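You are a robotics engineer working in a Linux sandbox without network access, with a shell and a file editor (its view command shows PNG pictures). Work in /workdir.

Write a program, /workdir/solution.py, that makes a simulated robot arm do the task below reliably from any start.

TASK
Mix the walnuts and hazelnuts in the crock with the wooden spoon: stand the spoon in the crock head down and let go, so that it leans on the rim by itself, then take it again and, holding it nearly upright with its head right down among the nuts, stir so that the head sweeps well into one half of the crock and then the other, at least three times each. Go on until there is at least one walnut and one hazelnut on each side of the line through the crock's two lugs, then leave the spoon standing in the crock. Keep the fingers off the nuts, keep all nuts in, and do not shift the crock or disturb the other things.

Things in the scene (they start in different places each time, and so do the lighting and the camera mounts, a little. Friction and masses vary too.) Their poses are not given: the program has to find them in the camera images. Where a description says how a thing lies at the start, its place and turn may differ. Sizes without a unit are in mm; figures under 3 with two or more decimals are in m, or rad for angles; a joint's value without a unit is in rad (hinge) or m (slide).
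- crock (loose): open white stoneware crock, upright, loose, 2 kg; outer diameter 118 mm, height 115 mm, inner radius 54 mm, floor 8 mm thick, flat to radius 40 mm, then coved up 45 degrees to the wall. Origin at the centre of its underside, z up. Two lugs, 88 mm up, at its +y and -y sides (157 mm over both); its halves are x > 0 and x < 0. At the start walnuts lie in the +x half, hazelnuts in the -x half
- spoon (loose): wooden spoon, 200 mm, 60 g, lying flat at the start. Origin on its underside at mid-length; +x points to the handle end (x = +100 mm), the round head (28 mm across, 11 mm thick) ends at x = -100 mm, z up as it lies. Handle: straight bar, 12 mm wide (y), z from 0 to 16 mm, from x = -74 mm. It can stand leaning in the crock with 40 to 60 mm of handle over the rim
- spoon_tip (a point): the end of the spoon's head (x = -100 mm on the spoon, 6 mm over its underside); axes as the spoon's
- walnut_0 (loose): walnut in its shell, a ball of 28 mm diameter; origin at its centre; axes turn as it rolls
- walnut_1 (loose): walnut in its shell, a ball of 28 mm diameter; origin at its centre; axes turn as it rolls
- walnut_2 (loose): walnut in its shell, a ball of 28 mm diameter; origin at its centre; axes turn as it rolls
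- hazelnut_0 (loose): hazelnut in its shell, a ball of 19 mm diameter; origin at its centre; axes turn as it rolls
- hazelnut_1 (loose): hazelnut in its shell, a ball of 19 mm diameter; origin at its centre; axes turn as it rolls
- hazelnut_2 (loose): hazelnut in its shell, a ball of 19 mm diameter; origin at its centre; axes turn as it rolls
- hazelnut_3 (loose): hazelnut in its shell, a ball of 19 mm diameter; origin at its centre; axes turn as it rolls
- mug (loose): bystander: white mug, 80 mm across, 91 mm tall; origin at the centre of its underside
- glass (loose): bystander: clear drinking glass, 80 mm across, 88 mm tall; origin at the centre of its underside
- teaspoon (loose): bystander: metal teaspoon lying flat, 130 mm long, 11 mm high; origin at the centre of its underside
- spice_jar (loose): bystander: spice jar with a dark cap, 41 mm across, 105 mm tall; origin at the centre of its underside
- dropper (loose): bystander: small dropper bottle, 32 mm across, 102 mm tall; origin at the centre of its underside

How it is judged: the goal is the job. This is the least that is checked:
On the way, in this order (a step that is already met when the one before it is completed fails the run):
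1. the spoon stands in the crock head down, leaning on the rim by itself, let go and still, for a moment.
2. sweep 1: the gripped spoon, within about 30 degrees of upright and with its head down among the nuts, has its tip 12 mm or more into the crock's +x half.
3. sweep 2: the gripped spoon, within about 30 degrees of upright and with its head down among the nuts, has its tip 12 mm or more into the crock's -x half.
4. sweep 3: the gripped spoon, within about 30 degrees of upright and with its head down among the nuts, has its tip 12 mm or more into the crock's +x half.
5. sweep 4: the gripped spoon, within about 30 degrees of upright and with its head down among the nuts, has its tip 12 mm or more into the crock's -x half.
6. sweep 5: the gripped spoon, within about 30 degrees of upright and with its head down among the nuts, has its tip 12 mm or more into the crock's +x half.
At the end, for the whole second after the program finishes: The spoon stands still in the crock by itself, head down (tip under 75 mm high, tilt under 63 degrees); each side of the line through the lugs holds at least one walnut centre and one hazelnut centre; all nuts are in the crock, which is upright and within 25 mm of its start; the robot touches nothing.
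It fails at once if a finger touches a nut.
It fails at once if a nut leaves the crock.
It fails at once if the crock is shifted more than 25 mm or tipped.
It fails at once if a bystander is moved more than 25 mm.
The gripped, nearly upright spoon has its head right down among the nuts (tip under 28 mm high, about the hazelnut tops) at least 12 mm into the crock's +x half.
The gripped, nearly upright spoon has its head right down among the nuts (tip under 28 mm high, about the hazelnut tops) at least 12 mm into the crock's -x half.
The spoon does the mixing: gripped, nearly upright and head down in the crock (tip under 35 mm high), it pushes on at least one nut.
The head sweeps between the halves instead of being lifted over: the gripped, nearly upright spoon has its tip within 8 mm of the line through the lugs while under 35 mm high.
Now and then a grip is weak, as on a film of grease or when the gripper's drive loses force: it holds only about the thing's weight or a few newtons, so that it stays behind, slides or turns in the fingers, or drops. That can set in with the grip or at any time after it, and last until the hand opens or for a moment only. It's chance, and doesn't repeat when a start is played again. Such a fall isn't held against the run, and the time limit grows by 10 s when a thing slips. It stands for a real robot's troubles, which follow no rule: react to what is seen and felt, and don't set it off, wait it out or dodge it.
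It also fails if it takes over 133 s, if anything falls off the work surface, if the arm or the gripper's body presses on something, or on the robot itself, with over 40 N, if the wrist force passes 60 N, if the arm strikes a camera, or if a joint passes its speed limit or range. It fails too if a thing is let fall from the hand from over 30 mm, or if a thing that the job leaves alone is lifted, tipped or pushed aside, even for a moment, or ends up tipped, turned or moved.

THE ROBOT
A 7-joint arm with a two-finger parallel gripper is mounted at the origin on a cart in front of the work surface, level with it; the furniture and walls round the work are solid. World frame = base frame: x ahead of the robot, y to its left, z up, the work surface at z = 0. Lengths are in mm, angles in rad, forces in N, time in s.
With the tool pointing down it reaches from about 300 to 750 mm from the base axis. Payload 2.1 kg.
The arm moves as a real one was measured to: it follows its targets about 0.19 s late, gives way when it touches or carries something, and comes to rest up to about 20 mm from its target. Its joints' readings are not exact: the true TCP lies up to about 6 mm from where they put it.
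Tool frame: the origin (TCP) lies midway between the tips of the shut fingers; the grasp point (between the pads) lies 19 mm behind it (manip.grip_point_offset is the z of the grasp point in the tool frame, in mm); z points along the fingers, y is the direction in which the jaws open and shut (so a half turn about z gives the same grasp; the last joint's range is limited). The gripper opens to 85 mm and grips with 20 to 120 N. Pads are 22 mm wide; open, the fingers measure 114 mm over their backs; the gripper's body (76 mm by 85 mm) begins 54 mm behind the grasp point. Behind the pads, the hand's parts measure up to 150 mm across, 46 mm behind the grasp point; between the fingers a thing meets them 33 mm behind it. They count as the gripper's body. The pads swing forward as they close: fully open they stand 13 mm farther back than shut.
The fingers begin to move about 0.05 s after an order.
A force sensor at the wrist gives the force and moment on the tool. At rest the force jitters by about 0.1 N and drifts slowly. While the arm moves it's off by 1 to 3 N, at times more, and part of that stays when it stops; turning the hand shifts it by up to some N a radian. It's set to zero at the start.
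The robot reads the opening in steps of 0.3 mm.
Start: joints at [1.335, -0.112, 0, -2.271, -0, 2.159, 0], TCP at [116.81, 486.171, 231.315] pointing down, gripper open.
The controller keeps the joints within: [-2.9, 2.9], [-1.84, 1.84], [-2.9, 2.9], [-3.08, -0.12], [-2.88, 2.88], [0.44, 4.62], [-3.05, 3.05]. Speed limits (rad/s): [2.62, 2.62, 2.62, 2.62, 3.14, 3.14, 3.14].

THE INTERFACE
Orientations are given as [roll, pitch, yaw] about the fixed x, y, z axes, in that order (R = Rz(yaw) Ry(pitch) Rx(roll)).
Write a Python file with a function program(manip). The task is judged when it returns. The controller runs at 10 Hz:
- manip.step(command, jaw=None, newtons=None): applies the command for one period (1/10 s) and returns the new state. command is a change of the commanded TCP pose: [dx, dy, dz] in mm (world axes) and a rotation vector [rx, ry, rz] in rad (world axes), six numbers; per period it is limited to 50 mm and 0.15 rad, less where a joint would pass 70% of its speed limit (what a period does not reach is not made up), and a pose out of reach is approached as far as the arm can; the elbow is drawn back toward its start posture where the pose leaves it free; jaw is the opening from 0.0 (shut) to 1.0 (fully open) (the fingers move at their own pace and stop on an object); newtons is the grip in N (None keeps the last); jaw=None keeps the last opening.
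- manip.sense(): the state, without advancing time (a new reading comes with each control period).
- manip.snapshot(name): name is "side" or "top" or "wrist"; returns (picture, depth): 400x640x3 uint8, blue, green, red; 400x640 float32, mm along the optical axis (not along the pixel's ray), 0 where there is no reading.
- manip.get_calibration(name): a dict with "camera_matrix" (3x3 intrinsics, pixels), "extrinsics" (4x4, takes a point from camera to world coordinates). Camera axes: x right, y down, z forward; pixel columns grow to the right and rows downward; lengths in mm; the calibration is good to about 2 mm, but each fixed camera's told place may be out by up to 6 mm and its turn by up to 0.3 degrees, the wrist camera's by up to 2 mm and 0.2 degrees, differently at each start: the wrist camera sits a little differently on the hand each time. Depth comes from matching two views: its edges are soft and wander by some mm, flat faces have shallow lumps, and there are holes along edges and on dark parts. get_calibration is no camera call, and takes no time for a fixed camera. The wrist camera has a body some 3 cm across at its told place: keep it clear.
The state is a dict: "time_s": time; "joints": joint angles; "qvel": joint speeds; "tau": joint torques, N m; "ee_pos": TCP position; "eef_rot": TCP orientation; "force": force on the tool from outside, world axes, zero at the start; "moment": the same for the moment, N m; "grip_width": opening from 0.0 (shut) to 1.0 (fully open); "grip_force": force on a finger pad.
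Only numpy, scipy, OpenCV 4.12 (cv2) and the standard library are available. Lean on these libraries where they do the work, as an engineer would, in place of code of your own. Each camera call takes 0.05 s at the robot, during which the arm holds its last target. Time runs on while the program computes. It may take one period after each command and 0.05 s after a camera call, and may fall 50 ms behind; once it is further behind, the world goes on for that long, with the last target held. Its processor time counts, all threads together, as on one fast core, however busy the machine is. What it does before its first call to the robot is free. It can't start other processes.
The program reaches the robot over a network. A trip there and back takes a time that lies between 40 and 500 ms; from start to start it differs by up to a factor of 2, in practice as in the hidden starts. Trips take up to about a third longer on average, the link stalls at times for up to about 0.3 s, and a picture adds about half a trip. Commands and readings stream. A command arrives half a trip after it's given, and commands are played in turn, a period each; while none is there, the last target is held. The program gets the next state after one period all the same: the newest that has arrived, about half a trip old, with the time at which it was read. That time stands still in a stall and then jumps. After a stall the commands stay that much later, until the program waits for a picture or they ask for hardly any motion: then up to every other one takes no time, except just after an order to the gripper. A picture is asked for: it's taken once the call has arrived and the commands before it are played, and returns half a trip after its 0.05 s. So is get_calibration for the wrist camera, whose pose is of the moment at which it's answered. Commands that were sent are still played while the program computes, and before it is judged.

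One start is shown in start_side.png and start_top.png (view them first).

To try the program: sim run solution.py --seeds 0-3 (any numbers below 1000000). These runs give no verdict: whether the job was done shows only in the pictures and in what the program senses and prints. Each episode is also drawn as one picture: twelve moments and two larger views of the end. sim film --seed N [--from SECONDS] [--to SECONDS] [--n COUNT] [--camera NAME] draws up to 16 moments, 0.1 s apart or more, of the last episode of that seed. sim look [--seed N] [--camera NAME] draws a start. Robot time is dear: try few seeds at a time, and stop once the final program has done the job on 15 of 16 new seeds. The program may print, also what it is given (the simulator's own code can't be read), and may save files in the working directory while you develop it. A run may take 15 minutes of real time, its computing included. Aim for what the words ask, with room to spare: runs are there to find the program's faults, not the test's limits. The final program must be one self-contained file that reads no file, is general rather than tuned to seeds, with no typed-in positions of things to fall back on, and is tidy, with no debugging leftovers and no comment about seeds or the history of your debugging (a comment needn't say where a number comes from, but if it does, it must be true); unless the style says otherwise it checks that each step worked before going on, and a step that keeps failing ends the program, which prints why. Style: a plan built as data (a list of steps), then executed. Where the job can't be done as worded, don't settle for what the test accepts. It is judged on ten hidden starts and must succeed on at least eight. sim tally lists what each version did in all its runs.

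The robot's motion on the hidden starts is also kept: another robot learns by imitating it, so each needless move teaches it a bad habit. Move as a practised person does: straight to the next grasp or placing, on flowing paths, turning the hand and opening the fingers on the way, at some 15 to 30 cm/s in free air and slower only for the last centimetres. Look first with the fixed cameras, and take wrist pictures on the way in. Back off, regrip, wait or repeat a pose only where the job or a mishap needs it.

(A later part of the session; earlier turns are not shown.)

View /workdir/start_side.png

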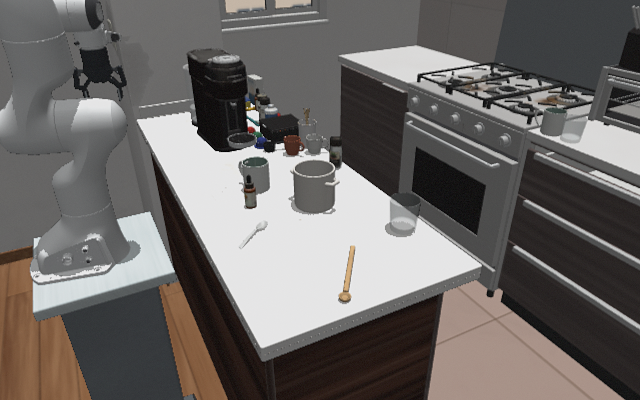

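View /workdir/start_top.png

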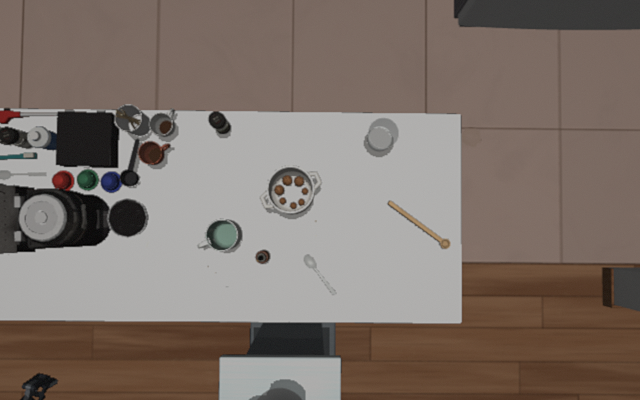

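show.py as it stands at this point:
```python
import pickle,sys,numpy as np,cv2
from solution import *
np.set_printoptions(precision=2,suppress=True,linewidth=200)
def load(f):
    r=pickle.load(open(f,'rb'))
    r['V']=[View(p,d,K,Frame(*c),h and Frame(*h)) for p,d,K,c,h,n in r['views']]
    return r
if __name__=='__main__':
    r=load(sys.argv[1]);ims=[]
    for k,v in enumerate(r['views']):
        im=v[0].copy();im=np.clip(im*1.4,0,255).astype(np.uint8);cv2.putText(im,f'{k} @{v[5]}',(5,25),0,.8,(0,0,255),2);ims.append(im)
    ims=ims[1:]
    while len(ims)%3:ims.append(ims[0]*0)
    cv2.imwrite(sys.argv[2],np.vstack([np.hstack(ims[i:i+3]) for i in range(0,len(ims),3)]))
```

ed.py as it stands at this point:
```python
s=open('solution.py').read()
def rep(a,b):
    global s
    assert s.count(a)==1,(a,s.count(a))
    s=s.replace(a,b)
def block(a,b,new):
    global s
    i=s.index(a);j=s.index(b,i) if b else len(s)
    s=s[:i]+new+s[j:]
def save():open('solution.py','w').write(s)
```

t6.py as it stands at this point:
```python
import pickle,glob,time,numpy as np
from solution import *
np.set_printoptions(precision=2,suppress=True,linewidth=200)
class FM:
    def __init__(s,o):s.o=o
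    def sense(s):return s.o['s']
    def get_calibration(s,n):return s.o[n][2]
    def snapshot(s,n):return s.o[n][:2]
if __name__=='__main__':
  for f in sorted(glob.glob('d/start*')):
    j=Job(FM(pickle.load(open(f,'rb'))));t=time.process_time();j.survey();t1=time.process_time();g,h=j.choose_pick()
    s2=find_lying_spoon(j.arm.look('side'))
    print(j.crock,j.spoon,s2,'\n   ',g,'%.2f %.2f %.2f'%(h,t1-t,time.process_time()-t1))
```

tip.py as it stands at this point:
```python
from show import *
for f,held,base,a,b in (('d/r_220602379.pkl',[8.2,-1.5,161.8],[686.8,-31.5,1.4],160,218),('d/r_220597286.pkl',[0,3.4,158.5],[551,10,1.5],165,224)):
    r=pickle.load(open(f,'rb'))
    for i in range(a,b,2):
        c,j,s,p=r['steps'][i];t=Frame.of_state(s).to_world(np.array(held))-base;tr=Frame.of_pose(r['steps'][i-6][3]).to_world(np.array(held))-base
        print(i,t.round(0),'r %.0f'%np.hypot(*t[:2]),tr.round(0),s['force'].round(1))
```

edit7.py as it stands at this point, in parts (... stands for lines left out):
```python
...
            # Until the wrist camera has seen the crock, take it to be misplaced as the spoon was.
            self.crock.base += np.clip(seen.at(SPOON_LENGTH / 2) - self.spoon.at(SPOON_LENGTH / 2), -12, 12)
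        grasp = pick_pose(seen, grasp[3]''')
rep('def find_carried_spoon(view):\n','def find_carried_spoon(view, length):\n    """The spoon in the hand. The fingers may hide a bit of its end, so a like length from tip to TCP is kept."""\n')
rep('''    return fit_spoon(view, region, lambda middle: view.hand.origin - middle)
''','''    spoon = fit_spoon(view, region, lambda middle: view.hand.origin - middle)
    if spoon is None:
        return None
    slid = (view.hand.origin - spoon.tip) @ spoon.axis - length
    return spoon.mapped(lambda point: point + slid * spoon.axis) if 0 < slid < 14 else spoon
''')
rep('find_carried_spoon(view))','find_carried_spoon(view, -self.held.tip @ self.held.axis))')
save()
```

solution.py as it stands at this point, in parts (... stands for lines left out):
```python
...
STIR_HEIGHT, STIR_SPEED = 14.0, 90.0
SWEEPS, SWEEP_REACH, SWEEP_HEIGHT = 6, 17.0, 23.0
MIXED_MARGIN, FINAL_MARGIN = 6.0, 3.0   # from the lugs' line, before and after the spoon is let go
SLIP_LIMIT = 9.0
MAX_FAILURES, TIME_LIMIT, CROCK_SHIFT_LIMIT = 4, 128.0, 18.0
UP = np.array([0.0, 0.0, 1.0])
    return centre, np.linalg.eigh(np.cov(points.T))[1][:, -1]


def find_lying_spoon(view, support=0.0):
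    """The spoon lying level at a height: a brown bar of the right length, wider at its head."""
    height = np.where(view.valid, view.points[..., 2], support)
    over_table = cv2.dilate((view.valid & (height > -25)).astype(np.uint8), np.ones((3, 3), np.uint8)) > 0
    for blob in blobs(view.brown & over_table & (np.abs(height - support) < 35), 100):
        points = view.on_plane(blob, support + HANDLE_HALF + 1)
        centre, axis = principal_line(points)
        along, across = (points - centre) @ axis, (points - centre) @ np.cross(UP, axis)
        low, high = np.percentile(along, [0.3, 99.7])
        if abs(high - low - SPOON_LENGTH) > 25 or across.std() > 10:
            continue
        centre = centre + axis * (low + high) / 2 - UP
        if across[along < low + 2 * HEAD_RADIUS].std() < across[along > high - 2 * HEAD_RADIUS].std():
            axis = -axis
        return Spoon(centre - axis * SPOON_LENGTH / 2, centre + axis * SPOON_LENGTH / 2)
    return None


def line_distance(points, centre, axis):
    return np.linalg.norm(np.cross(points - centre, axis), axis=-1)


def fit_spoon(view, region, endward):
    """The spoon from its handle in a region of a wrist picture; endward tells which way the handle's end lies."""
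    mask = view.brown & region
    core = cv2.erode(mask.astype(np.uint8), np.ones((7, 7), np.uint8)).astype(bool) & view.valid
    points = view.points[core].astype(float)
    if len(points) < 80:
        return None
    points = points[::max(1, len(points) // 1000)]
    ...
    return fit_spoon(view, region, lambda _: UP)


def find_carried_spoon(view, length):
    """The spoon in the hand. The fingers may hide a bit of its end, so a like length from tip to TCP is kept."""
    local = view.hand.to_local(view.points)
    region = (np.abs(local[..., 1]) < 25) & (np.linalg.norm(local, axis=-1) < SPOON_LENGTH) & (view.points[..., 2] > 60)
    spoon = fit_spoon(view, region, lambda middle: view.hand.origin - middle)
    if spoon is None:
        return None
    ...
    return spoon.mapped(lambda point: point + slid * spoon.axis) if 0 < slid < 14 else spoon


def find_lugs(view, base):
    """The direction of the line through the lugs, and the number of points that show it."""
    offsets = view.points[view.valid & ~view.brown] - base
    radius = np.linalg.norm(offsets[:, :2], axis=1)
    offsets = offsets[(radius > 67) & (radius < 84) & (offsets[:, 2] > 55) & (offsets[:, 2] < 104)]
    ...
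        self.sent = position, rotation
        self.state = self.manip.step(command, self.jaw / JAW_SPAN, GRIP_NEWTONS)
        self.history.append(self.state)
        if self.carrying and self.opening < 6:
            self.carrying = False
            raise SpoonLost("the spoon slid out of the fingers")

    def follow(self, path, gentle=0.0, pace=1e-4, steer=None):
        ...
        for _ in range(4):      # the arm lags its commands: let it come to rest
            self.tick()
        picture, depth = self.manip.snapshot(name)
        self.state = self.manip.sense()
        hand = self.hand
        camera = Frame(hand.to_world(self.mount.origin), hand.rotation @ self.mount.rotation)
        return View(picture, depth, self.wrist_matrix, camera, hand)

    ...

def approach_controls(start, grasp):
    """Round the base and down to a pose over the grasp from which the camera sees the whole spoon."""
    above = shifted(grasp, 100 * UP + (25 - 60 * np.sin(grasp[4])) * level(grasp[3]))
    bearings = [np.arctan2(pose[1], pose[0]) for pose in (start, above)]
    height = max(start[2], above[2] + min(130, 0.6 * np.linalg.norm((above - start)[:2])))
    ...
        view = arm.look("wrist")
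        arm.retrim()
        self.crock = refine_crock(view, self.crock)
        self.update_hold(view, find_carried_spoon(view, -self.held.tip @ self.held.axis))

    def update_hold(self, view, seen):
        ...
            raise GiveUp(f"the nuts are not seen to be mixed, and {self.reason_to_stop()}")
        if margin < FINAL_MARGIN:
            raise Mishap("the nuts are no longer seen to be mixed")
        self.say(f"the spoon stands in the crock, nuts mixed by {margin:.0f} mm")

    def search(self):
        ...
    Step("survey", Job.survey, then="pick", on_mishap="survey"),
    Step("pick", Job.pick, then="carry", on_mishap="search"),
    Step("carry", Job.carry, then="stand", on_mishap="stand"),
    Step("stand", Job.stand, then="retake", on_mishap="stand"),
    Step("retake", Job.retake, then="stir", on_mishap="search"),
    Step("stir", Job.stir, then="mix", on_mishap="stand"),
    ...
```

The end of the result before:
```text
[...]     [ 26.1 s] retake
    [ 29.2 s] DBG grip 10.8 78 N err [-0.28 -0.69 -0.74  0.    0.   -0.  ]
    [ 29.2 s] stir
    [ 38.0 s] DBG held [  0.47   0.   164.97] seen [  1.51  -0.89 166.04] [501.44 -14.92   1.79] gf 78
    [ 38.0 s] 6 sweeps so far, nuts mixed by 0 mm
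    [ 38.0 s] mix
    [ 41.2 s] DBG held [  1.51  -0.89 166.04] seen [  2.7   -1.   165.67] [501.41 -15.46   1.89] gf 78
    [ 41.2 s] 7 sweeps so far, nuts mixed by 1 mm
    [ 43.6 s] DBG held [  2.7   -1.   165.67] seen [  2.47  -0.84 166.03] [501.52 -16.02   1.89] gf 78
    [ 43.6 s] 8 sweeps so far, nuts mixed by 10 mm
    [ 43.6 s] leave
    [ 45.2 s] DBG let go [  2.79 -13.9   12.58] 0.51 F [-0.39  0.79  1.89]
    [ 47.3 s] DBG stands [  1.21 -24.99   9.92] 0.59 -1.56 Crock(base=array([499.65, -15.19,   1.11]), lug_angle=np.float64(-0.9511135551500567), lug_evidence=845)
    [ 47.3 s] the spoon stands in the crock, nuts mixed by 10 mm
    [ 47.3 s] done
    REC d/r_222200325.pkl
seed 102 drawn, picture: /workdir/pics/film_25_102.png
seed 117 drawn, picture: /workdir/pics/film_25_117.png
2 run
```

```bash
cd /workdir; python3 show.py d/r_222223770.pkl m0.png; python3 -c "
from show import *
r=load('d/r_222223770.pkl')
for k in range(3,7):print(k,r['V'][k].hand is None,find_lying_spoon(r['V'][k]))
cv2.imwrite('m0.png',cv2.imread('m0.png')[:800])"
```

View /workdir/m0.png

```text
3 False Spoon(tip=array([ 574.06, -245.43,    8.  ]), end=array([517.87, -53.49,   8.  ]))
4 False Spoon(tip=array([511.52, -37.89,   8.  ]), end=array([ 569.29, -229.36,    8.  ]))
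5 False Spoon(tip=array([511.55, -37.56,   8.  ]), end=array([ 568.86, -229.18,    8.  ]))
6 False Spoon(tip=array([509.55, -28.34,   8.  ]), end=array([ 565.92, -220.23,    8.  ]))
```

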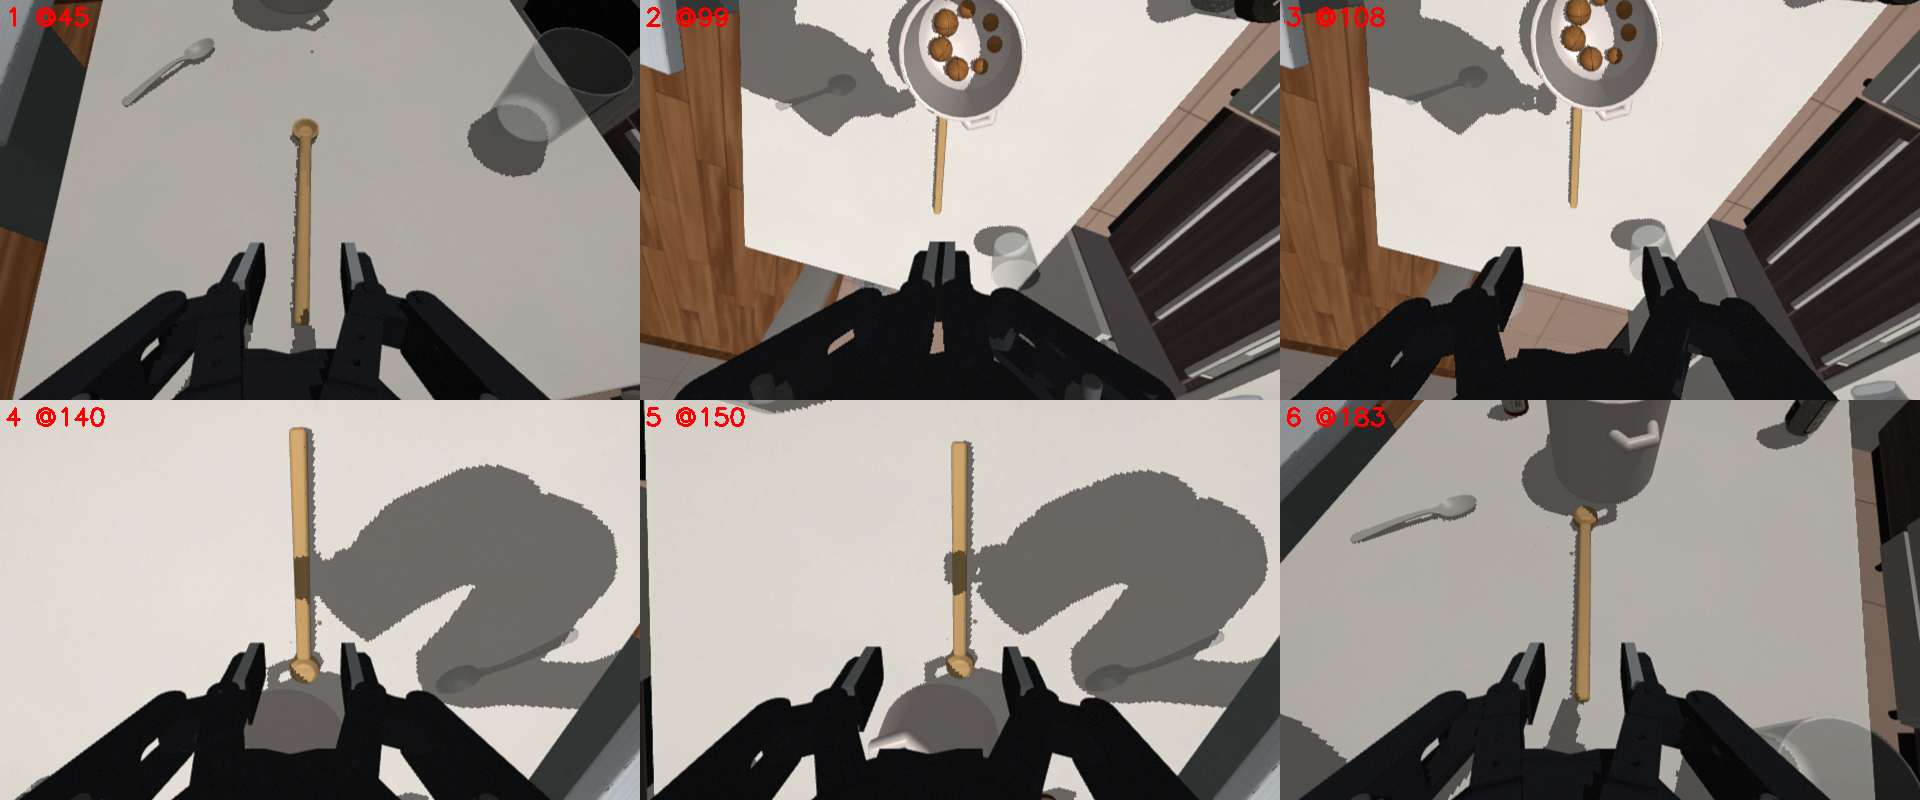

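```bash
cd /workdir; cat > edit8.py <<'E'
from ed import *
block('def find_lying_spoon','def line_distance','''def find_lying_spoon(view, support=0.0):
    """The spoon lying level at a height: a brown bar of the right length with a head at one end."""
    height = np.where(view.valid, view.points[..., 2], support)
    over_table = cv2.dilate((view.valid & (height > -25)).astype(np.uint8), np.ones((3, 3), np.uint8)) > 0
    for blob in blobs(view.brown & over_table & (np.abs(height - support) < 35), 100):
        points = view.on_plane(blob, support + HANDLE_HALF + 1)
        centre, axis = principal_line(points)
        along, across = (points - centre) @ axis, (points - centre) @ np.cross(UP, axis)
        low, high = np.percentile(along, [0.3, 99.7])
        if abs(high - low - SPOON_LENGTH) > 25 or across.std() > 10:
            continue
        centre = centre + axis * (low + high) / 2 - UP
        ends = [along < low + 2 * HEAD_RADIUS, along > high - 2 * HEAD_RADIUS]
        widths = [across[end].std() for end in ends]
        heights = [np.percentile(height[blob][end], 80) for end in ends]
        print("DBG", round(high - low), np.round(widths, 1), np.round(heights, 1))
        if view.hand is not None and abs(heights[0] - heights[1]) > 8 and max(widths) < 1.5 * min(widths):
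            head = np.argmax(heights)       # it lies on its edge
        elif max(widths) > 1.25 * min(widths):
            head = np.argmax(widths)
        else:
            continue
        reach = axis * SPOON_LENGTH / 2 * (1 if head == 0 else -1)
        return Spoon(centre - reach, centre + reach)
    return None


''')
rep('''        if self.carrying and self.opening < 6:
            self.carrying = False
''','''        self.check_carrying()

    def check_carrying(self):
        if self.carrying and self.opening < 6:
            self.carrying = False
''')
rep('''        self.state = self.manip.sense()
        hand = self.hand''','''        self.state = self.manip.sense()
        self.check_carrying()
        hand = self.hand''')
save()
E
python3 edit8.py; python3 -c "
from show import *
import glob
for f in sorted(glob.glob('d/r_*'))[6:]:
    r=load(f);print(f)
    for v in r['V'][:2]:find_lying_spoon(v)
r=load('d/r_222223770.pkl');print(find_lying_spoon(r['V'][3]))
"; python3 t6.py | grep DBG
```

```text
d/r_221479966.pkl
DBG 196 [6.  3.3] [13.4 17.3]
DBG 201 [7.  3.4] [11.5 17.9]
d/r_221495117.pkl
DBG 196 [3.1 6.2] [13.   4.5]
DBG 200 [3.5 6.8] [20.7 11.9]
d/r_221499906.pkl
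DBG 195 [6.2 3.4] [ 6.6 10.4]
DBG 198 [6.8 3.6] [11.9 18.6]
d/r_221918945.pkl
DBG 194 [6.  3.3] [ 9.  12.6]
DBG 187 [5.4 3.4] [18.5 17.6]
d/r_221919409.pkl
DBG 195 [6.4 3.4] [11.8 11.5]
DBG 203 [6.9 3.4] [14.6 19.2]
d/r_221922181.pkl
DBG 196 [6.1 3.6] [21.5 21.2]
DBG 189 [6.  3.4] [19.  18.4]
d/r_221945859.pkl
DBG 194 [3.  6.1] [17.3 14. ]
DBG 203 [7.  3.3] [15.  20.8]
d/r_222200325.pkl
DBG 195 [3. 6.] [13.9 15. ]
DBG 200 [3.6 6.8] [17.4 12.3]
d/r_222223770.pkl
DBG 196 [2.7 6.3] [19.1 16.6]
DBG 200 [6.9 3.5] [13.3 20.3]
DBG 176 [3.6 3.4] [20.9 20.2]
None
DBG 196 [3.1 6.3] [5.4 5.9]
DBG 205 [6.7 3.6] [ 6.4 10.3]
DBG 196 [3.5 6.5] [14.8 12.8]
DBG 198 [7.8 8.6] [13.3  5.9]
DBG 196 [6.  3.4] [16.2 14.9]
DBG 200 [8.2 7.1] [4.3 6.4]
DBG 194 [2.9 6.1] [16.3  7.8]
DBG 200 [6.5 8.1] [10.5  6.5]
DBG 196 [3.1 6.2] [9.5 5.2]
DBG 197 [7.4 8.5] [4.8 3.4]
DBG 195 [6.3 3.5] [ 9.2 12.7]
DBG 200 [8.4 6.6] [13.6 13. ]
DBG 195 [3.  6.2] [15.1 13.1]
DBG 206 [7.  3.4] [ 8.3 14.2]
DBG 195 [6.2 3.5] [11.9  9.2]
DBG 198 [8.  7.5] [12.3 15. ]
```

```bash
cd /workdir; cat > edit9.py <<'E'
from ed import *
import ed,re
rep('def find_carried_spoon(view, length):\n    """The spoon in the hand. The fingers may hide a bit of its end, so a like length from tip to TCP is kept."""\n','def find_carried_spoon(view):\n')
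block('    spoon = fit_spoon(view, region, lambda middle','\n\ndef find_lugs','    return fit_spoon(view, region, lambda middle: view.hand.origin - middle)\n')
rep('find_carried_spoon(view, -self.held.tip @ self.held.axis))','find_carried_spoon(view))')
rep('100 * UP + (25 - 60 * np.sin(grasp[4]))','105 * UP + (45 - 90 * np.sin(grasp[4]))')
rep('SLIP_LIMIT = 9.0','SLIP_LIMIT = 12.0')
rep('then="retake", on_mishap="stand")','then="retake", on_mishap="carry")')
rep('''        self.say(f"the spoon stands in the crock, nuts mixed by {margin:.0f} mm")''','''        self.say(f"the spoon stands in the crock; each side has both kinds of nut {margin:.0f} mm or more from the line; "
                 f"the crock is within {self.crock.radius(self.crock_start):.0f} mm of where it was")''')
ed.s=''.join(l for l in ed.s.splitlines(True) if 'DBG' not in l)
save()
E
python3 edit9.py; cat solution.py
```

```text
"""Mix the nuts in the crock with the wooden spoon.

The job is the list PLAN at the end of the file. Lengths are in mm, angles in rad.

A hand pose is (x, y, z, heading, tilt): the TCP, the direction in which the wrist camera's
side of the hand faces, and how far the fingers point that way instead of straight down.
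The jaw axis is always level.
"""
from dataclasses import dataclass
from itertools import product
from typing import Callable

import cv2
import numpy as np
from scipy.interpolate import BSpline
from scipy.ndimage import uniform_filter1d
from scipy.optimize import least_squares
from scipy.spatial.transform import Rotation

# The things
CROCK_INNER, CROCK_OUTER, CROCK_HEIGHT, CROCK_FLOOR, CROCK_FLAT = 54.0, 59.0, 115.0, 8.0, 40.0
SPOON_LENGTH, HANDLE_HALF, HEAD_RADIUS = 200.0, 8.0, 14.0
WALNUT, HAZELNUT = 14.0, 9.5
NUT_RADII = np.array([WALNUT] * 3 + [HAZELNUT] * 4)

# The robot
PERIOD = 0.1
LINKS = [(0, 333, 0), (0, 0, -1), (0, 316, 1), (82.5, 0, 1), (-82.5, 384, -1), (0, 0, 1), (88, 0, 1)]
TOOL_LENGTH = 280.4
START_JOINTS = np.array([1.335, -0.112, 0, -2.271, 0, 2.159, 0])
POSTURE_PULL = 0.05 * np.array([0, 1, 1, 1, 1, 1, 0])
# Inside the joint ranges, and short of the stretched elbow and the straight wrist.
JOINT_LOW = np.array([-2.7, -1.65, -2.7, -2.95, -2.7, 0.65, -2.92])
JOINT_HIGH = np.array([2.7, 1.65, 2.7, -0.75, 2.7, 2.85, 2.92])
JOINT_SPEED = 0.55 * np.array([2.62, 2.62, 2.62, 2.62, 3.14, 3.14, 3.14])
JOINT_FRICTION = np.array([4, 6, 4, 5, 10, 6, 12]) * 1e-3      # how far each joint stops short
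JAW_SPAN, PAD_HALF, GRIP_NEWTONS = 85.0, 11.0, 80.0
HAND_BALLS = np.array([                                        # x, y, z, radius in the tool frame
    (0, 24, -14, 14), (0, -24, -14, 14), (0, 42, -62, 24), (0, -42, -62, 24), (0, 0, -110, 46),
    (0, 0, -160, 48), (0, 0, -215, 56), (0, 0, -275, 70), (-83, -8, -142, 24)], float)

# The way of working
FAST, SLOW, TURN_SPEED, RAMP_TIME = 280.0, 50.0, 1.25, 0.45
PICK_JAW, FREE_JAW = 40.0, 62.0
PICK_AT, RETAKE_AT, CLEAR_AT = 168.0, 164.0, 203.0      # from the spoon's tip to the TCP
FIRST_STAND, LAST_STAND = 14.0, 20.0    # from the crock's centre to the standing spoon's tip
STIR_RADIUS = 35.0                      # near the wall: on a small circle nuts wedge outside the head
STIR_HEIGHT, STIR_SPEED = 14.0, 90.0
SWEEPS, SWEEP_REACH, SWEEP_HEIGHT = 6, 17.0, 23.0
MIXED_MARGIN, FINAL_MARGIN = 6.0, 3.0   # from the lugs' line, before and after the spoon is let go
SLIP_LIMIT = 12.0
MAX_FAILURES, TIME_LIMIT, CROCK_SHIFT_LIMIT = 4, 128.0, 18.0
UP = np.array([0.0, 0.0, 1.0])


class Mishap(Exception):
    """A step did not work."""


class GiveUp(Exception):
    """The job cannot be finished."""


class SpoonLost(Mishap):
    """The spoon is not where it should be and has to be looked for."""


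# ---------------------------------------------------------------- geometry

def unit(vector):
    return vector / np.linalg.norm(vector)


def level(heading):
    return np.array([np.cos(heading), np.sin(heading), 0.0])


def near_angle(angle, reference):
    return reference + (angle - reference + np.pi) % (2 * np.pi) - np.pi


def orientation(poses):
    poses = np.asarray(poses, float)
    angles = [np.full_like(poses[..., 4], np.pi), poses[..., 4], poses[..., 3] + np.pi]
    return Rotation.from_euler("xyz", np.stack(angles, -1))


def shifted(pose, shift):
    return pose + np.r_[shift, 0, 0]


def curve(controls, count=40):
    """A smooth path from the first control pose to the last that rounds the ones between."""
    knots = np.r_[0, 0, np.linspace(0, 1, len(controls) - 1), 1, 1]
    if len(controls) == 2:
        return np.linspace(*controls, count)
    return BSpline(knots, np.array(controls), 2)(np.linspace(0, 1, count))


@dataclass
class Frame:
    origin: np.ndarray
    rotation: np.ndarray

    @staticmethod
    def of_state(state):
        return Frame(np.array(state["ee_pos"]), Rotation.from_euler("xyz", state["eef_rot"]).as_matrix())

    @staticmethod
    def of_pose(pose):
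        return Frame(pose[:3], orientation(pose).as_matrix())

    def to_world(self, points):
        return points @ self.rotation.T + self.origin

    def to_local(self, points):
        return (points - self.origin) @ self.rotation


@dataclass
class Spoon:
    """The handle's centre line, from the tip of the head to the end of the handle."""
    tip: np.ndarray
    end: np.ndarray

    @property
    def axis(self):
        return unit(self.end - self.tip)

    @property
    def tilt(self):
        return np.arccos(self.axis[2])

    @property
    def heading(self):
        return np.arctan2(-self.axis[1], -self.axis[0])

    def at(self, distance):
        return self.tip + distance * self.axis

    def mapped(self, transform):
        return Spoon(transform(self.tip), transform(self.end))


def grip_angle(held):
    """The angle between the fingers and a spoon given in the tool frame."""
    return np.arctan2(held.axis[0], -held.axis[2])


def hand_for(held, tip, heading, spoon_tilt):
    """The hand pose that puts the held spoon's tip at a point, its head slanting toward heading."""
    pose = np.r_[tip, heading, spoon_tilt - grip_angle(held)]
    return shifted(pose, -orientation(pose).apply(held.tip))


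@dataclass
class Crock:
    base: np.ndarray            # the centre of its underside
    lug_angle: float
    lug_evidence: int = 0

    def radius(self, points):
        return np.linalg.norm(points[..., :2] - self.base[:2], axis=-1)

    def side(self, points):
        """Signed distance from the line through the lugs."""
        return (points - self.base) @ level(self.lug_angle + np.pi / 2)

    def stand(self, heading, offset):
        """Tip and tilt of a spoon that rests on the floor and is just short of the rim."""
        run = offset + CROCK_INNER - HANDLE_HALF - 2
        tilt = np.arctan2(run, CROCK_HEIGHT - CROCK_FLOOR)
        height = CROCK_FLOOR + HANDLE_HALF * np.sin(tilt)
        return self.base + offset * level(heading) + height * UP, tilt

    def holds(self, spoon):
        return self.radius(spoon.tip) < CROCK_OUTER and spoon.tip[2] < self.base[2] + 60 and spoon.tilt < 1.0


# ---------------------------------------------------------------- arm model and path choice

def forward(joints):
    """TCP positions, tool rotations and Jacobians (m, rad) for rows of joint angles."""
    cos, sin = np.cos(joints), np.sin(joints)
    x, y, z = (np.tile(axis, (len(joints), 1)) for axis in np.eye(3))
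    origin, origins, axes = np.zeros_like(x), [], []
    for i, (offset, length, twist) in enumerate(LINKS):
        if twist:
            y, z = twist * z, -twist * y
        origin = origin + offset * x + length * z
        x, y = cos[:, i, None] * x + sin[:, i, None] * y, cos[:, i, None] * y - sin[:, i, None] * x
        origins.append(origin)
        axes.append(z)
    tcp, axes = origin + TOOL_LENGTH * z, np.stack(axes, 1)
    linear = np.cross(axes, tcp[:, None] - np.stack(origins, 1)) / 1000
    return tcp, np.stack([x, y, z], -1), np.concatenate([linear, axes], 2).transpose(0, 2, 1)


def track(paths, joints):
    """Predict the joint angles and Jacobians along paths (path, sample, pose)."""
    joints = np.broadcast_to(joints, (len(paths), 7))
    goals = orientation(paths.reshape(-1, 5)).as_matrix().reshape(*paths.shape[:2], 3, 3)
    angles, jacobians = [], []
    for i in range(paths.shape[1]):
        tcp, rotation, jacobian = forward(joints)
        turn = goals[:, i] @ rotation.transpose(0, 2, 1)
        turn = (turn - turn.transpose(0, 2, 1))[:, [2, 0, 1], [1, 2, 0]] / 2
        pull = POSTURE_PULL * (START_JOINTS - joints)
        error = np.c_[(paths[:, i, :3] - tcp) / 1000, turn][..., None] - jacobian @ pull[..., None]
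        transposed = jacobian.transpose(0, 2, 1)
        change = transposed @ np.linalg.solve(jacobian @ transposed + 1e-4 * np.eye(6), error)
        joints = joints + np.clip(change[..., 0] + pull, -0.5, 0.5)
        angles.append(joints)
        jacobians.append(jacobian)
    return np.stack(angles, 1), np.stack(jacobians, 1)


class Grid:
    """A map of the work area seen from above."""
    CORNER, CELL, SHAPE = np.array([100.0, -700.0]), 4.0, (220, 370)

    @classmethod
    def cells(cls, points):
        index = np.round((points[..., :2] - cls.CORNER) / cls.CELL).astype(int)
        return tuple(np.moveaxis(np.clip(index, 0, np.array(cls.SHAPE) - 1), -1, 0))

    @classmethod
    def mark(cls, points):
        grid = np.zeros(cls.SHAPE, np.uint8)
        grid[cls.cells(points)] = 1
        return grid

    @classmethod
    def distance(cls, points):
        return cv2.distanceTransform(1 - cls.mark(points), cv2.DIST_L2, 5) * cls.CELL


class Obstacles:
    """What stands on the table, as low and tall columns."""

    def __init__(self, view):
        points = view.points[view.valid]
        points = points[np.linalg.norm(points[:, :2], axis=1) > 300]
        points = points[(points[:, 0] > 290) & (points[:, 2] > 32)]
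        self.layers = [(Grid.distance(points), CROCK_HEIGHT), (Grid.distance(points[points[:, 2] > 150]), 380)]

    def clearance(self, paths):
        """The least room round the hand along each path."""
        poses = paths.reshape(-1, 5)
        centres = HAND_BALLS[:, :3] @ orientation(poses).as_matrix().transpose(0, 2, 1) + poses[:, None, :3]
        cells = Grid.cells(centres)
        room = np.min([np.hypot(distance[cells], np.maximum(centres[..., 2] - top, 0))
                       for distance, top in self.layers], axis=0) - HAND_BALLS[:, 3]
        return room.reshape(len(paths), -1).min(1)


def path_costs(paths, joints, obstacles):
    """Cost of each path (joint travel, awkward joints, lack of room) and the joints at its end."""
    paths = np.array(paths)
    angles, _ = track(paths, joints)
    travel = np.linalg.norm(np.diff(angles, axis=1), axis=2).sum(1)
    excess = np.maximum(np.maximum(JOINT_LOW - angles, angles - JOINT_HIGH), 0).max(1).sum(1)
    crowding = np.maximum(18 - obstacles.clearance(paths), 0)
    return travel + 25 * excess + 0.4 * crowding, angles[:, -1]


# ---------------------------------------------------------------- seeing

class View:
    """A picture with its depth as world points, and its colours balanced on the table top."""

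    def __init__(self, picture, depth, matrix, camera, hand=None):
        self.matrix, self.camera, self.hand, self.depth = np.array(matrix), camera, hand, depth
        rows, columns = np.indices(depth.shape, np.float32)
        rays = np.dstack([(columns - matrix[0][2]) / matrix[0][0], (rows - matrix[1][2]) / matrix[1][1],
                          np.ones_like(rows)])
        self.rays = cv2.transform(rays.astype(np.float32), camera.rotation)
        self.points = self.rays * depth[..., None] + camera.origin.astype(np.float32)
        self.valid = depth > 0
        self.table = self.valid & (np.abs(self.points[..., 2]) < 12)
        sample = picture[::4, ::4][self.table[::4, ::4]]
        white = np.median(sample, axis=0) if len(sample) > 50 else np.ones(3)
        balanced = cv2.transform(picture, np.diag(white.min() / white))
        self.hue, self.saturation, value = cv2.split(cv2.cvtColor(balanced, cv2.COLOR_BGR2HSV_FULL))
        self.brown = (self.saturation > 55) & (self.hue > 7) & (self.hue < 42) & (value > 22)

    def on_plane(self, mask, height):
        rays = self.rays[mask].astype(float)
        return self.camera.origin + rays * ((height - self.camera.origin[2]) / rays[:, 2:])

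    def project(self, points):
        pixels = self.camera.to_local(points) @ self.matrix.T
        return pixels[..., :2] / pixels[..., 2:]

    def table_height(self, near):
        """The table's height at a place, from a plane through the table round it."""
        points = self.points[::4, ::4][self.table[::4, ::4]] - np.r_[near[:2], 0]
        points = points[np.linalg.norm(points[:, :2], axis=1) < 170]
        if len(points) < 200:
            return 0.0
        terms = np.c_[np.ones(len(points)), points[:, :2]]
        fit = least_squares(lambda plane: terms @ plane - points[:, 2], np.zeros(3), lambda _: terms, loss="cauchy")
        return fit.x[0]


def blobs(mask, least):
    """The mask's connected parts of at least so many pixels, largest first."""
    _, labels, stats, _ = cv2.connectedComponentsWithStats(mask.astype(np.uint8))
    order = 1 + np.argsort(-stats[1:, cv2.CC_STAT_AREA])
    return (labels == label for label in order if stats[label, cv2.CC_STAT_AREA] >= least)


def principal_line(points):
    centre = points.mean(0)
    return centre, np.linalg.eigh(np.cov(points.T))[1][:, -1]


def find_lying_spoon(view, support=0.0):
    """The spoon lying level at a height: a brown bar of the right length with a head at one end."""
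    height = np.where(view.valid, view.points[..., 2], support)
    over_table = cv2.dilate((view.valid & (height > -25)).astype(np.uint8), np.ones((3, 3), np.uint8)) > 0
    for blob in blobs(view.brown & over_table & (np.abs(height - support) < 35), 100):
        points = view.on_plane(blob, support + HANDLE_HALF + 1)
        centre, axis = principal_line(points)
        along, across = (points - centre) @ axis, (points - centre) @ np.cross(UP, axis)
        low, high = np.percentile(along, [0.3, 99.7])
        if abs(high - low - SPOON_LENGTH) > 25 or across.std() > 10:
            continue
        centre = centre + axis * (low + high) / 2 - UP
        ends = [along < low + 2 * HEAD_RADIUS, along > high - 2 * HEAD_RADIUS]
        widths = [across[end].std() for end in ends]
        heights = [np.percentile(height[blob][end], 80) for end in ends]
        if view.hand is not None and abs(heights[0] - heights[1]) > 8 and max(widths) < 1.5 * min(widths):
            head = np.argmax(heights)       # it lies on its edge
        elif max(widths) > 1.25 * min(widths):
            head = np.argmax(widths)
        else:
            continue
        reach = axis * SPOON_LENGTH / 2 * (1 if head == 0 else -1)
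        return Spoon(centre - reach, centre + reach)
    return None


def line_distance(points, centre, axis):
    return np.linalg.norm(np.cross(points - centre, axis), axis=-1)


def fit_spoon(view, region, endward):
    """The spoon from its handle in a region of a wrist picture; endward tells which way the handle's end lies."""
    mask = view.brown & region
    core = cv2.erode(mask.astype(np.uint8), np.ones((7, 7), np.uint8)).astype(bool) & view.valid
    points = view.points[core].astype(float)
    if len(points) < 80:
        return None
    points = points[::max(1, len(points) // 1000)]
    pairs = points[np.random.default_rng(0).integers(len(points), size=(60, 2))]
    lines = [(a, unit(b - a)) for a, b in pairs if np.linalg.norm(b - a) > 20]
    if not lines:
        return None
    centre, axis = max(lines, key=lambda line: np.sum(line_distance(points, *line) < 5))
    for _ in range(2):
        centre, axis = principal_line(points[line_distance(points, centre, axis) < 7])
    axis = axis * np.sign(endward(centre) @ axis)
< truncated lines 364-755 >
..., tip[0])), error)

    def shift(self, place):
        bearing, share = np.angle(place), min(abs(place) / STIR_RADIUS, 1) ** 2
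        shift = self.harmonics(bearing) @ self.weights * share + self.weights[0] * [0, 1 - share]
        outward, upward = np.clip(shift, -7, 7)
        return outward * level(bearing) + upward * UP


# ---------------------------------------------------------------- the steps

class Job:
    def __init__(self, manip):
        self.arm = Arm(manip)
        self.crock = self.obstacles = None
        self.spoon = None           # in the world, while it lies or stands
        self.held = None            # in the tool frame, while it is gripped
        self.stand_heading = None
        self.circling = Circling()
        self.sweeps = []            # the half of the crock that each sweep went into
        self.nuts = None
        self.crock_start = None
        self.random = np.random.default_rng(0)

    def say(self, text):
        print(f"[{self.arm.time:5.1f} s] {text}")

    def survey(self):
        view = self.arm.look("top")
        self.crock, self.spoon = find_crock(view), find_lying_spoon(view)
        if self.crock is None:
            raise Mishap("the crock is not seen")
        if self.spoon is None:
            self.spoon = find_lying_spoon(self.arm.look("side"))
        if self.spoon is None:
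            raise Mishap("the spoon is not seen")
        self.obstacles = Obstacles(view)

    def choose_pick(self):
        """The grasp, and the way the spoon will lean, that suit the arm best up to the stirring."""
        arm, nearest = self.arm, near_angle(self.spoon.heading, self.arm.pose[3])
        other = nearest - 2 * np.pi * np.sign(nearest - arm.pose[3])
        # At the end of the last joint's range the jaws may stand a little askew; they turn the spoon as they shut.
        options = list(product((nearest, other), (0, -0.12, 0.12, -0.24, 0.24), np.arange(0, 0.8, 0.15)))
        grasps = [pick_pose(self.spoon, heading + skew, tilt) for heading, skew, tilt in options]
        paths = []
        for grasp in grasps:
            controls = approach_controls(arm.pose, grasp)
            paths.append(np.r_[curve(controls, 36), curve([controls[-1], grasp], 5)])
        costs, joints = path_costs(paths, arm.state["joints"], self.obstacles)
        costs += [15 * abs(skew) - 4 * tilt for _, skew, tilt in options]
        choices = list(product(np.argsort(costs)[:6], np.radians(np.arange(-150, 151, 30))))
        paths = []
        for i, turn in choices:
            held, heading = self.spoon.mapped(Frame.of_pose(grasps[i]).to_local), grasps[i][3] + turn
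            tip, tilt = self.crock.stand(heading, FIRST_STAND)
            standing = hand_for(held, tip, heading, tilt)
            controls = carry_controls(grasps[i], held, self.crock, heading)
            paths.append(np.r_[curve(controls, 24), curve([controls[-1], standing], 4),
                               curve([standing, np.r_[standing[:4], tilt + 0.15]], 8)])
        first = [i for i, _ in choices]
        total = costs[first] + path_costs(paths, joints[first], self.obstacles)[0]
        i, turn = choices[total.argmin()]
        return grasps[i], grasps[i][3] + turn

    def pick(self):
        arm = self.arm
        grasp, self.stand_heading = self.choose_pick()
        arm.jaw = PICK_JAW
        arm.follow(curve(approach_controls(arm.pose, grasp), 50))
        view = arm.look("wrist")
        arm.retrim()
        on_rim = self.spoon.tip[2] > CROCK_HEIGHT / 2
        seen = find_lying_spoon(view, self.crock.base[2] + CROCK_HEIGHT if on_rim else view.table_height(grasp))
        if seen is None or seen.axis @ self.spoon.axis < 0.8:
            raise SpoonLost("the wrist camera does not see the spoon as expected")
        if self.crock.lug_evidence == 0 and self.held is None:
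            # Until the wrist camera has seen the crock, take it to be misplaced as the spoon was.
            self.crock.base += np.clip(seen.at(SPOON_LENGTH / 2) - self.spoon.at(SPOON_LENGTH / 2), -12, 12)
        grasp = pick_pose(seen, grasp[3] + near_angle(seen.heading - self.spoon.heading, 0), grasp[4])
        if self.obstacles.clearance(grasp[None, None])[0] < -12 and not on_rim:
            raise SpoonLost("there is no room for the hand at the spoon's handle")
        arm.move(shifted(grasp, 45 * UP), grasp, gentle=15)
        if not arm.arrive([6, 6, 2.5]) and np.abs(arm.error()[:3]).max() > 6:
            raise SpoonLost("the hand did not get to the handle")
        self.grip(seen)

    def grip(self, spoon):
        """Take hold of a spoon; the fingers centre its handle and line it up."""
        self.arm.grip()
        self.held = spoon.mapped(self.arm.hand.to_local)
        self.held.tip[1] = self.held.end[1] = 0

    def carry(self):
        arm = self.arm
        arm.follow(curve(carry_controls(arm.pose, self.held, self.crock, self.stand_heading), 50))
        view = arm.look("wrist")
        arm.retrim()
        self.crock = refine_crock(view, self.crock)
        self.update_hold(view, find_carried_spoon(view))

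    def update_hold(self, view, seen):
        """Go on with the spoon as it is seen to lie in the hand; tell whether it has slipped."""
        if seen is None:
            raise Mishap("the spoon is not seen in the hand")
        before, self.held = self.held, seen.mapped(view.hand.to_local)
        slip = np.linalg.norm(self.held.tip - before.tip)
        if slip > SLIP_LIMIT:
            self.say(f"the spoon's tip has moved {slip:.0f} mm in the hand")
        return slip > SLIP_LIMIT

    def set_down(self, offset):
        """Lower the tip to the crock's floor, lean the handle to the rim and let go."""
        arm, heading = self.arm, self.arm.pose[3]
        tip, tilt = self.crock.stand(heading, offset)
        now = self.held.mapped(Frame.of_pose(arm.pose).to_world).tip
        now_tilt = arm.pose[4] + grip_angle(self.held)
        controls = [hand_for(self.held, tip, heading, lean) for lean in np.linspace(min(now_tilt, tilt), tilt, 3)]
        if now[2] > CROCK_HEIGHT / 2:
            controls = [shifted(controls[0], share * (now[2] - tip[2]) * UP) for share in (1, 0.5)] + controls
        arm.move(*controls, gentle=22)
        arm.arrive([5, 5, 4], push=False)
        self.spoon = self.held.mapped(arm.hand.to_world)
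        if not self.crock.holds(self.spoon):
            raise Mishap("the spoon's head did not get down into the crock")
        arm.release()

    def see_standing(self):
        view = self.arm.look("wrist")
        self.arm.retrim()
        self.crock = refine_crock(view, self.crock)
        self.spoon = find_upright_spoon(view, self.crock)
        if self.spoon is None or not self.crock.holds(self.spoon):
            raise SpoonLost("the spoon does not stand in the crock")
        self.nuts = find_nuts(view, self.crock, self.spoon)
        if self.crock_start is None:
            self.crock_start = self.crock.base

    def stand(self):
        self.set_down(FIRST_STAND)
        self.arm.move(aligned_pose(self.spoon, CLEAR_AT, self.arm.pose[3]))
        self.see_standing()

    def retake(self):
        arm = self.arm
        heading = near_angle(2 * self.spoon.heading, 2 * arm.pose[3]) / 2
        if abs(heading - arm.pose[3]) > 0.6 or abs(arm.hand.to_local(self.spoon.end)[1]) > 40:
            return "line up"
        grasp = aligned_pose(self.spoon, RETAKE_AT, heading)
        arm.move(aligned_pose(self.spoon, CLEAR_AT, heading), grasp, gentle=10)
        if not arm.arrive([5, 5, 5]) and np.abs(arm.error()[:3]).max() > 10:
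            raise SpoonLost("the hand did not get to the handle")
        self.grip(self.spoon)
        if abs(heading - self.stand_heading) > 0.5:
            centre = self.crock.base + STIR_HEIGHT * UP
            arm.move(*[hand_for(self.held, centre, turned, 0) for turned in np.linspace(heading, self.stand_heading, 6)])

    def stroke(self, route, circling=False):
        """Stir along a route, then look: count the sweeps if the grip has held, and find the nuts."""
        arm, held = self.arm, self.held
        path = stirring_path(arm.pose, held, self.crock, self.stand_heading, route)
        places, lengths = route * np.exp(1j * self.stand_heading), np.abs(np.diff(route))
        covered = np.r_[0, np.cumsum(lengths)]
        first, rest_force = len(arm.history), arm.state["force"]

        def steer(index):
            done = np.interp(index, np.arange(len(path)), covered)
            if circling and done > 110 and np.linalg.norm(arm.state["force"] - rest_force) < 3.5:
                self.circling.learn(arm.hand.to_world(held.tip) - self.crock.base)
            return min(done / 30, 1) * self.circling.shift(np.interp(done, covered, places))

        arm.follow(path, pace=lengths / STIR_SPEED + 1e-4, steer=steer)
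        view = arm.look("wrist")
        self.crock = refine_crock(view, self.crock)
        seen = find_upright_spoon(view, self.crock)
        if self.update_hold(view, seen):
            raise Mishap("the grip did not hold")
        self.count_sweeps(arm.history[first:])
        self.nuts = find_nuts(view, self.crock, seen)
        self.say(f"{len(self.sweeps)} sweeps so far, nuts mixed by {self.nuts.margin(self.crock):.0f} mm")

    def count_sweeps(self, states):
        for state in states:
            spoon = self.held.mapped(Frame.of_state(state).to_world)
            side = self.crock.side(spoon.tip)
            well_in = abs(side) > SWEEP_REACH and spoon.tip[2] - self.crock.base[2] < SWEEP_HEIGHT and spoon.tilt < 0.4
            if well_in and (not self.sweeps or self.sweeps[-1] * side < 0):
                self.sweeps.append(np.sign(side))

    def stir(self):
        for _ in range(2):
            turns = (SWEEPS - len(self.sweeps) + 1) // 2
            if turns > 0:
                self.stroke(tip_route(0.45, 2 * np.pi * turns - 0.45, 40 * turns), circling=True)
        if len(self.sweeps) < SWEEPS:
            raise Mishap("the head does not sweep far enough into both halves")

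    def reason_to_stop(self):
        if self.arm.time > TIME_LIMIT - 10:
            return "no time is left for more stirring"
        if self.crock.radius(self.crock_start) > CROCK_SHIFT_LIMIT:
            return "the crock is being dragged along"
        return None

    def mix(self):
        while self.nuts.margin(self.crock) < MIXED_MARGIN and not self.reason_to_stop():
            self.stroke(best_route(self.nuts, self.crock, self.stand_heading, self.random))

    def leave(self):
        self.set_down(LAST_STAND)
        pose = self.arm.pose
        self.arm.move(shifted(pose, 25 * self.spoon.axis), np.r_[pose[:3] + 70 * UP - 10 * level(pose[3]), pose[3], 0.2])
        self.see_standing()
        margin = self.nuts.margin(self.crock)
        if margin < FINAL_MARGIN and self.reason_to_stop():
            raise GiveUp(f"the nuts are not seen to be mixed, and {self.reason_to_stop()}")
        if margin < FINAL_MARGIN:
            raise Mishap("the nuts are no longer seen to be mixed")
        self.say(f"the spoon stands in the crock; each side has both kinds of nut {margin:.0f} mm or more from the line; "
                 f"the crock is within {self.crock.radius(self.crock_start):.0f} mm of where it was")

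    def search(self):
        """Open the hand and look for the spoon: from here, from over the crock, from beside the table."""
        arm = self.arm
        arm.release()
        heading = arm.pose[3]
        over = np.r_[self.crock.base - 40 * level(self.stand_heading) + 270 * UP, self.stand_heading, 0.1]
        aside = np.r_[380 * level(0.5) + 330 * UP, np.clip(heading, 1.5, 5.5), 0]
        here = np.r_[arm.pose[:2], max(arm.pose[2], 110), arm.pose[3:]]
        for pose in (here, over, aside):
            if np.any(pose != arm.pose):
                arm.move(np.r_[arm.pose[:2], max(arm.pose[2], pose[2]), arm.pose[3:]], pose)
            for camera in ("wrist", "top", "side"):
                view = arm.look(camera)
                if camera == "wrist":
                    self.spoon = find_upright_spoon(view, self.crock)
                    if self.spoon is not None and self.crock.holds(self.spoon):
                        return "line up"
                self.spoon = find_lying_spoon(view) or find_lying_spoon(view, CROCK_HEIGHT)
                if self.spoon is not None:
                    return "pick"
        raise Mishap("no camera sees the spoon")

    def line_up(self):
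        """Bring the hand behind the handle of a spoon that leans another way than planned."""
        arm = self.arm
        nearest = near_angle(2 * self.spoon.heading, 2 * arm.pose[3]) / 2
        paths = []
        for half_turns in (-2, -1, 0, 1, 2):
            behind = aligned_pose(self.spoon, SPOON_LENGTH + 20, nearest + half_turns * np.pi)
            lifted = [np.r_[pose[:2], max(pose[2], 250), pose[3:]] for pose in (arm.pose, behind)]
            paths.append(curve([arm.pose, *lifted, behind], 60))
        costs = path_costs(paths, arm.state["joints"], self.obstacles)[0]
        arm.follow(paths[np.argmin(costs + [2 * (path[-1, 4] < 0) for path in paths])])
        self.see_standing()


# ---------------------------------------------------------------- the plan

@dataclass(frozen=True)
class Step:
    name: str
    action: Callable            # raises Mishap if it did not work; may return the name of the next step
    then: str | None
    on_mishap: str


PLAN = [
    Step("survey", Job.survey, then="pick", on_mishap="survey"),
    Step("pick", Job.pick, then="carry", on_mishap="search"),
    Step("carry", Job.carry, then="stand", on_mishap="stand"),
    Step("stand", Job.stand, then="retake", on_mishap="carry"),
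    Step("retake", Job.retake, then="stir", on_mishap="search"),
    Step("stir", Job.stir, then="mix", on_mishap="stand"),
    Step("mix", Job.mix, then="leave", on_mishap="stand"),
    Step("leave", Job.leave, then=None, on_mishap="retake"),
    # Only after a mishap. A lost spoon leads to the search from any step.
    Step("search", Job.search, then="pick", on_mishap="search"),
    Step("line up", Job.line_up, then="retake", on_mishap="search"),
]


def program(manip):
    job, steps = Job(manip), {step.name: step for step in PLAN}
    failures = dict.fromkeys(steps, 0)
    name = PLAN[0].name
    while name:
        step = steps[name]
        if job.arm.time > TIME_LIMIT:
            return job.say(f"stopped before '{name}': out of time")
        job.say(name)
        try:
            name = step.action(job) or step.then
        except GiveUp as reason:
            return job.say(f"stopped: {reason}")
        except Mishap as mishap:
            job.say(f"'{name}' failed: {mishap}")
            failures[name] += 1
            if failures[name] >= MAX_FAILURES:
                return job.say(f"stopped: '{name}' keeps failing")
            name = "search" if isinstance(mishap, SpoonLost) else step.on_mishap
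    return job.say("done")
```

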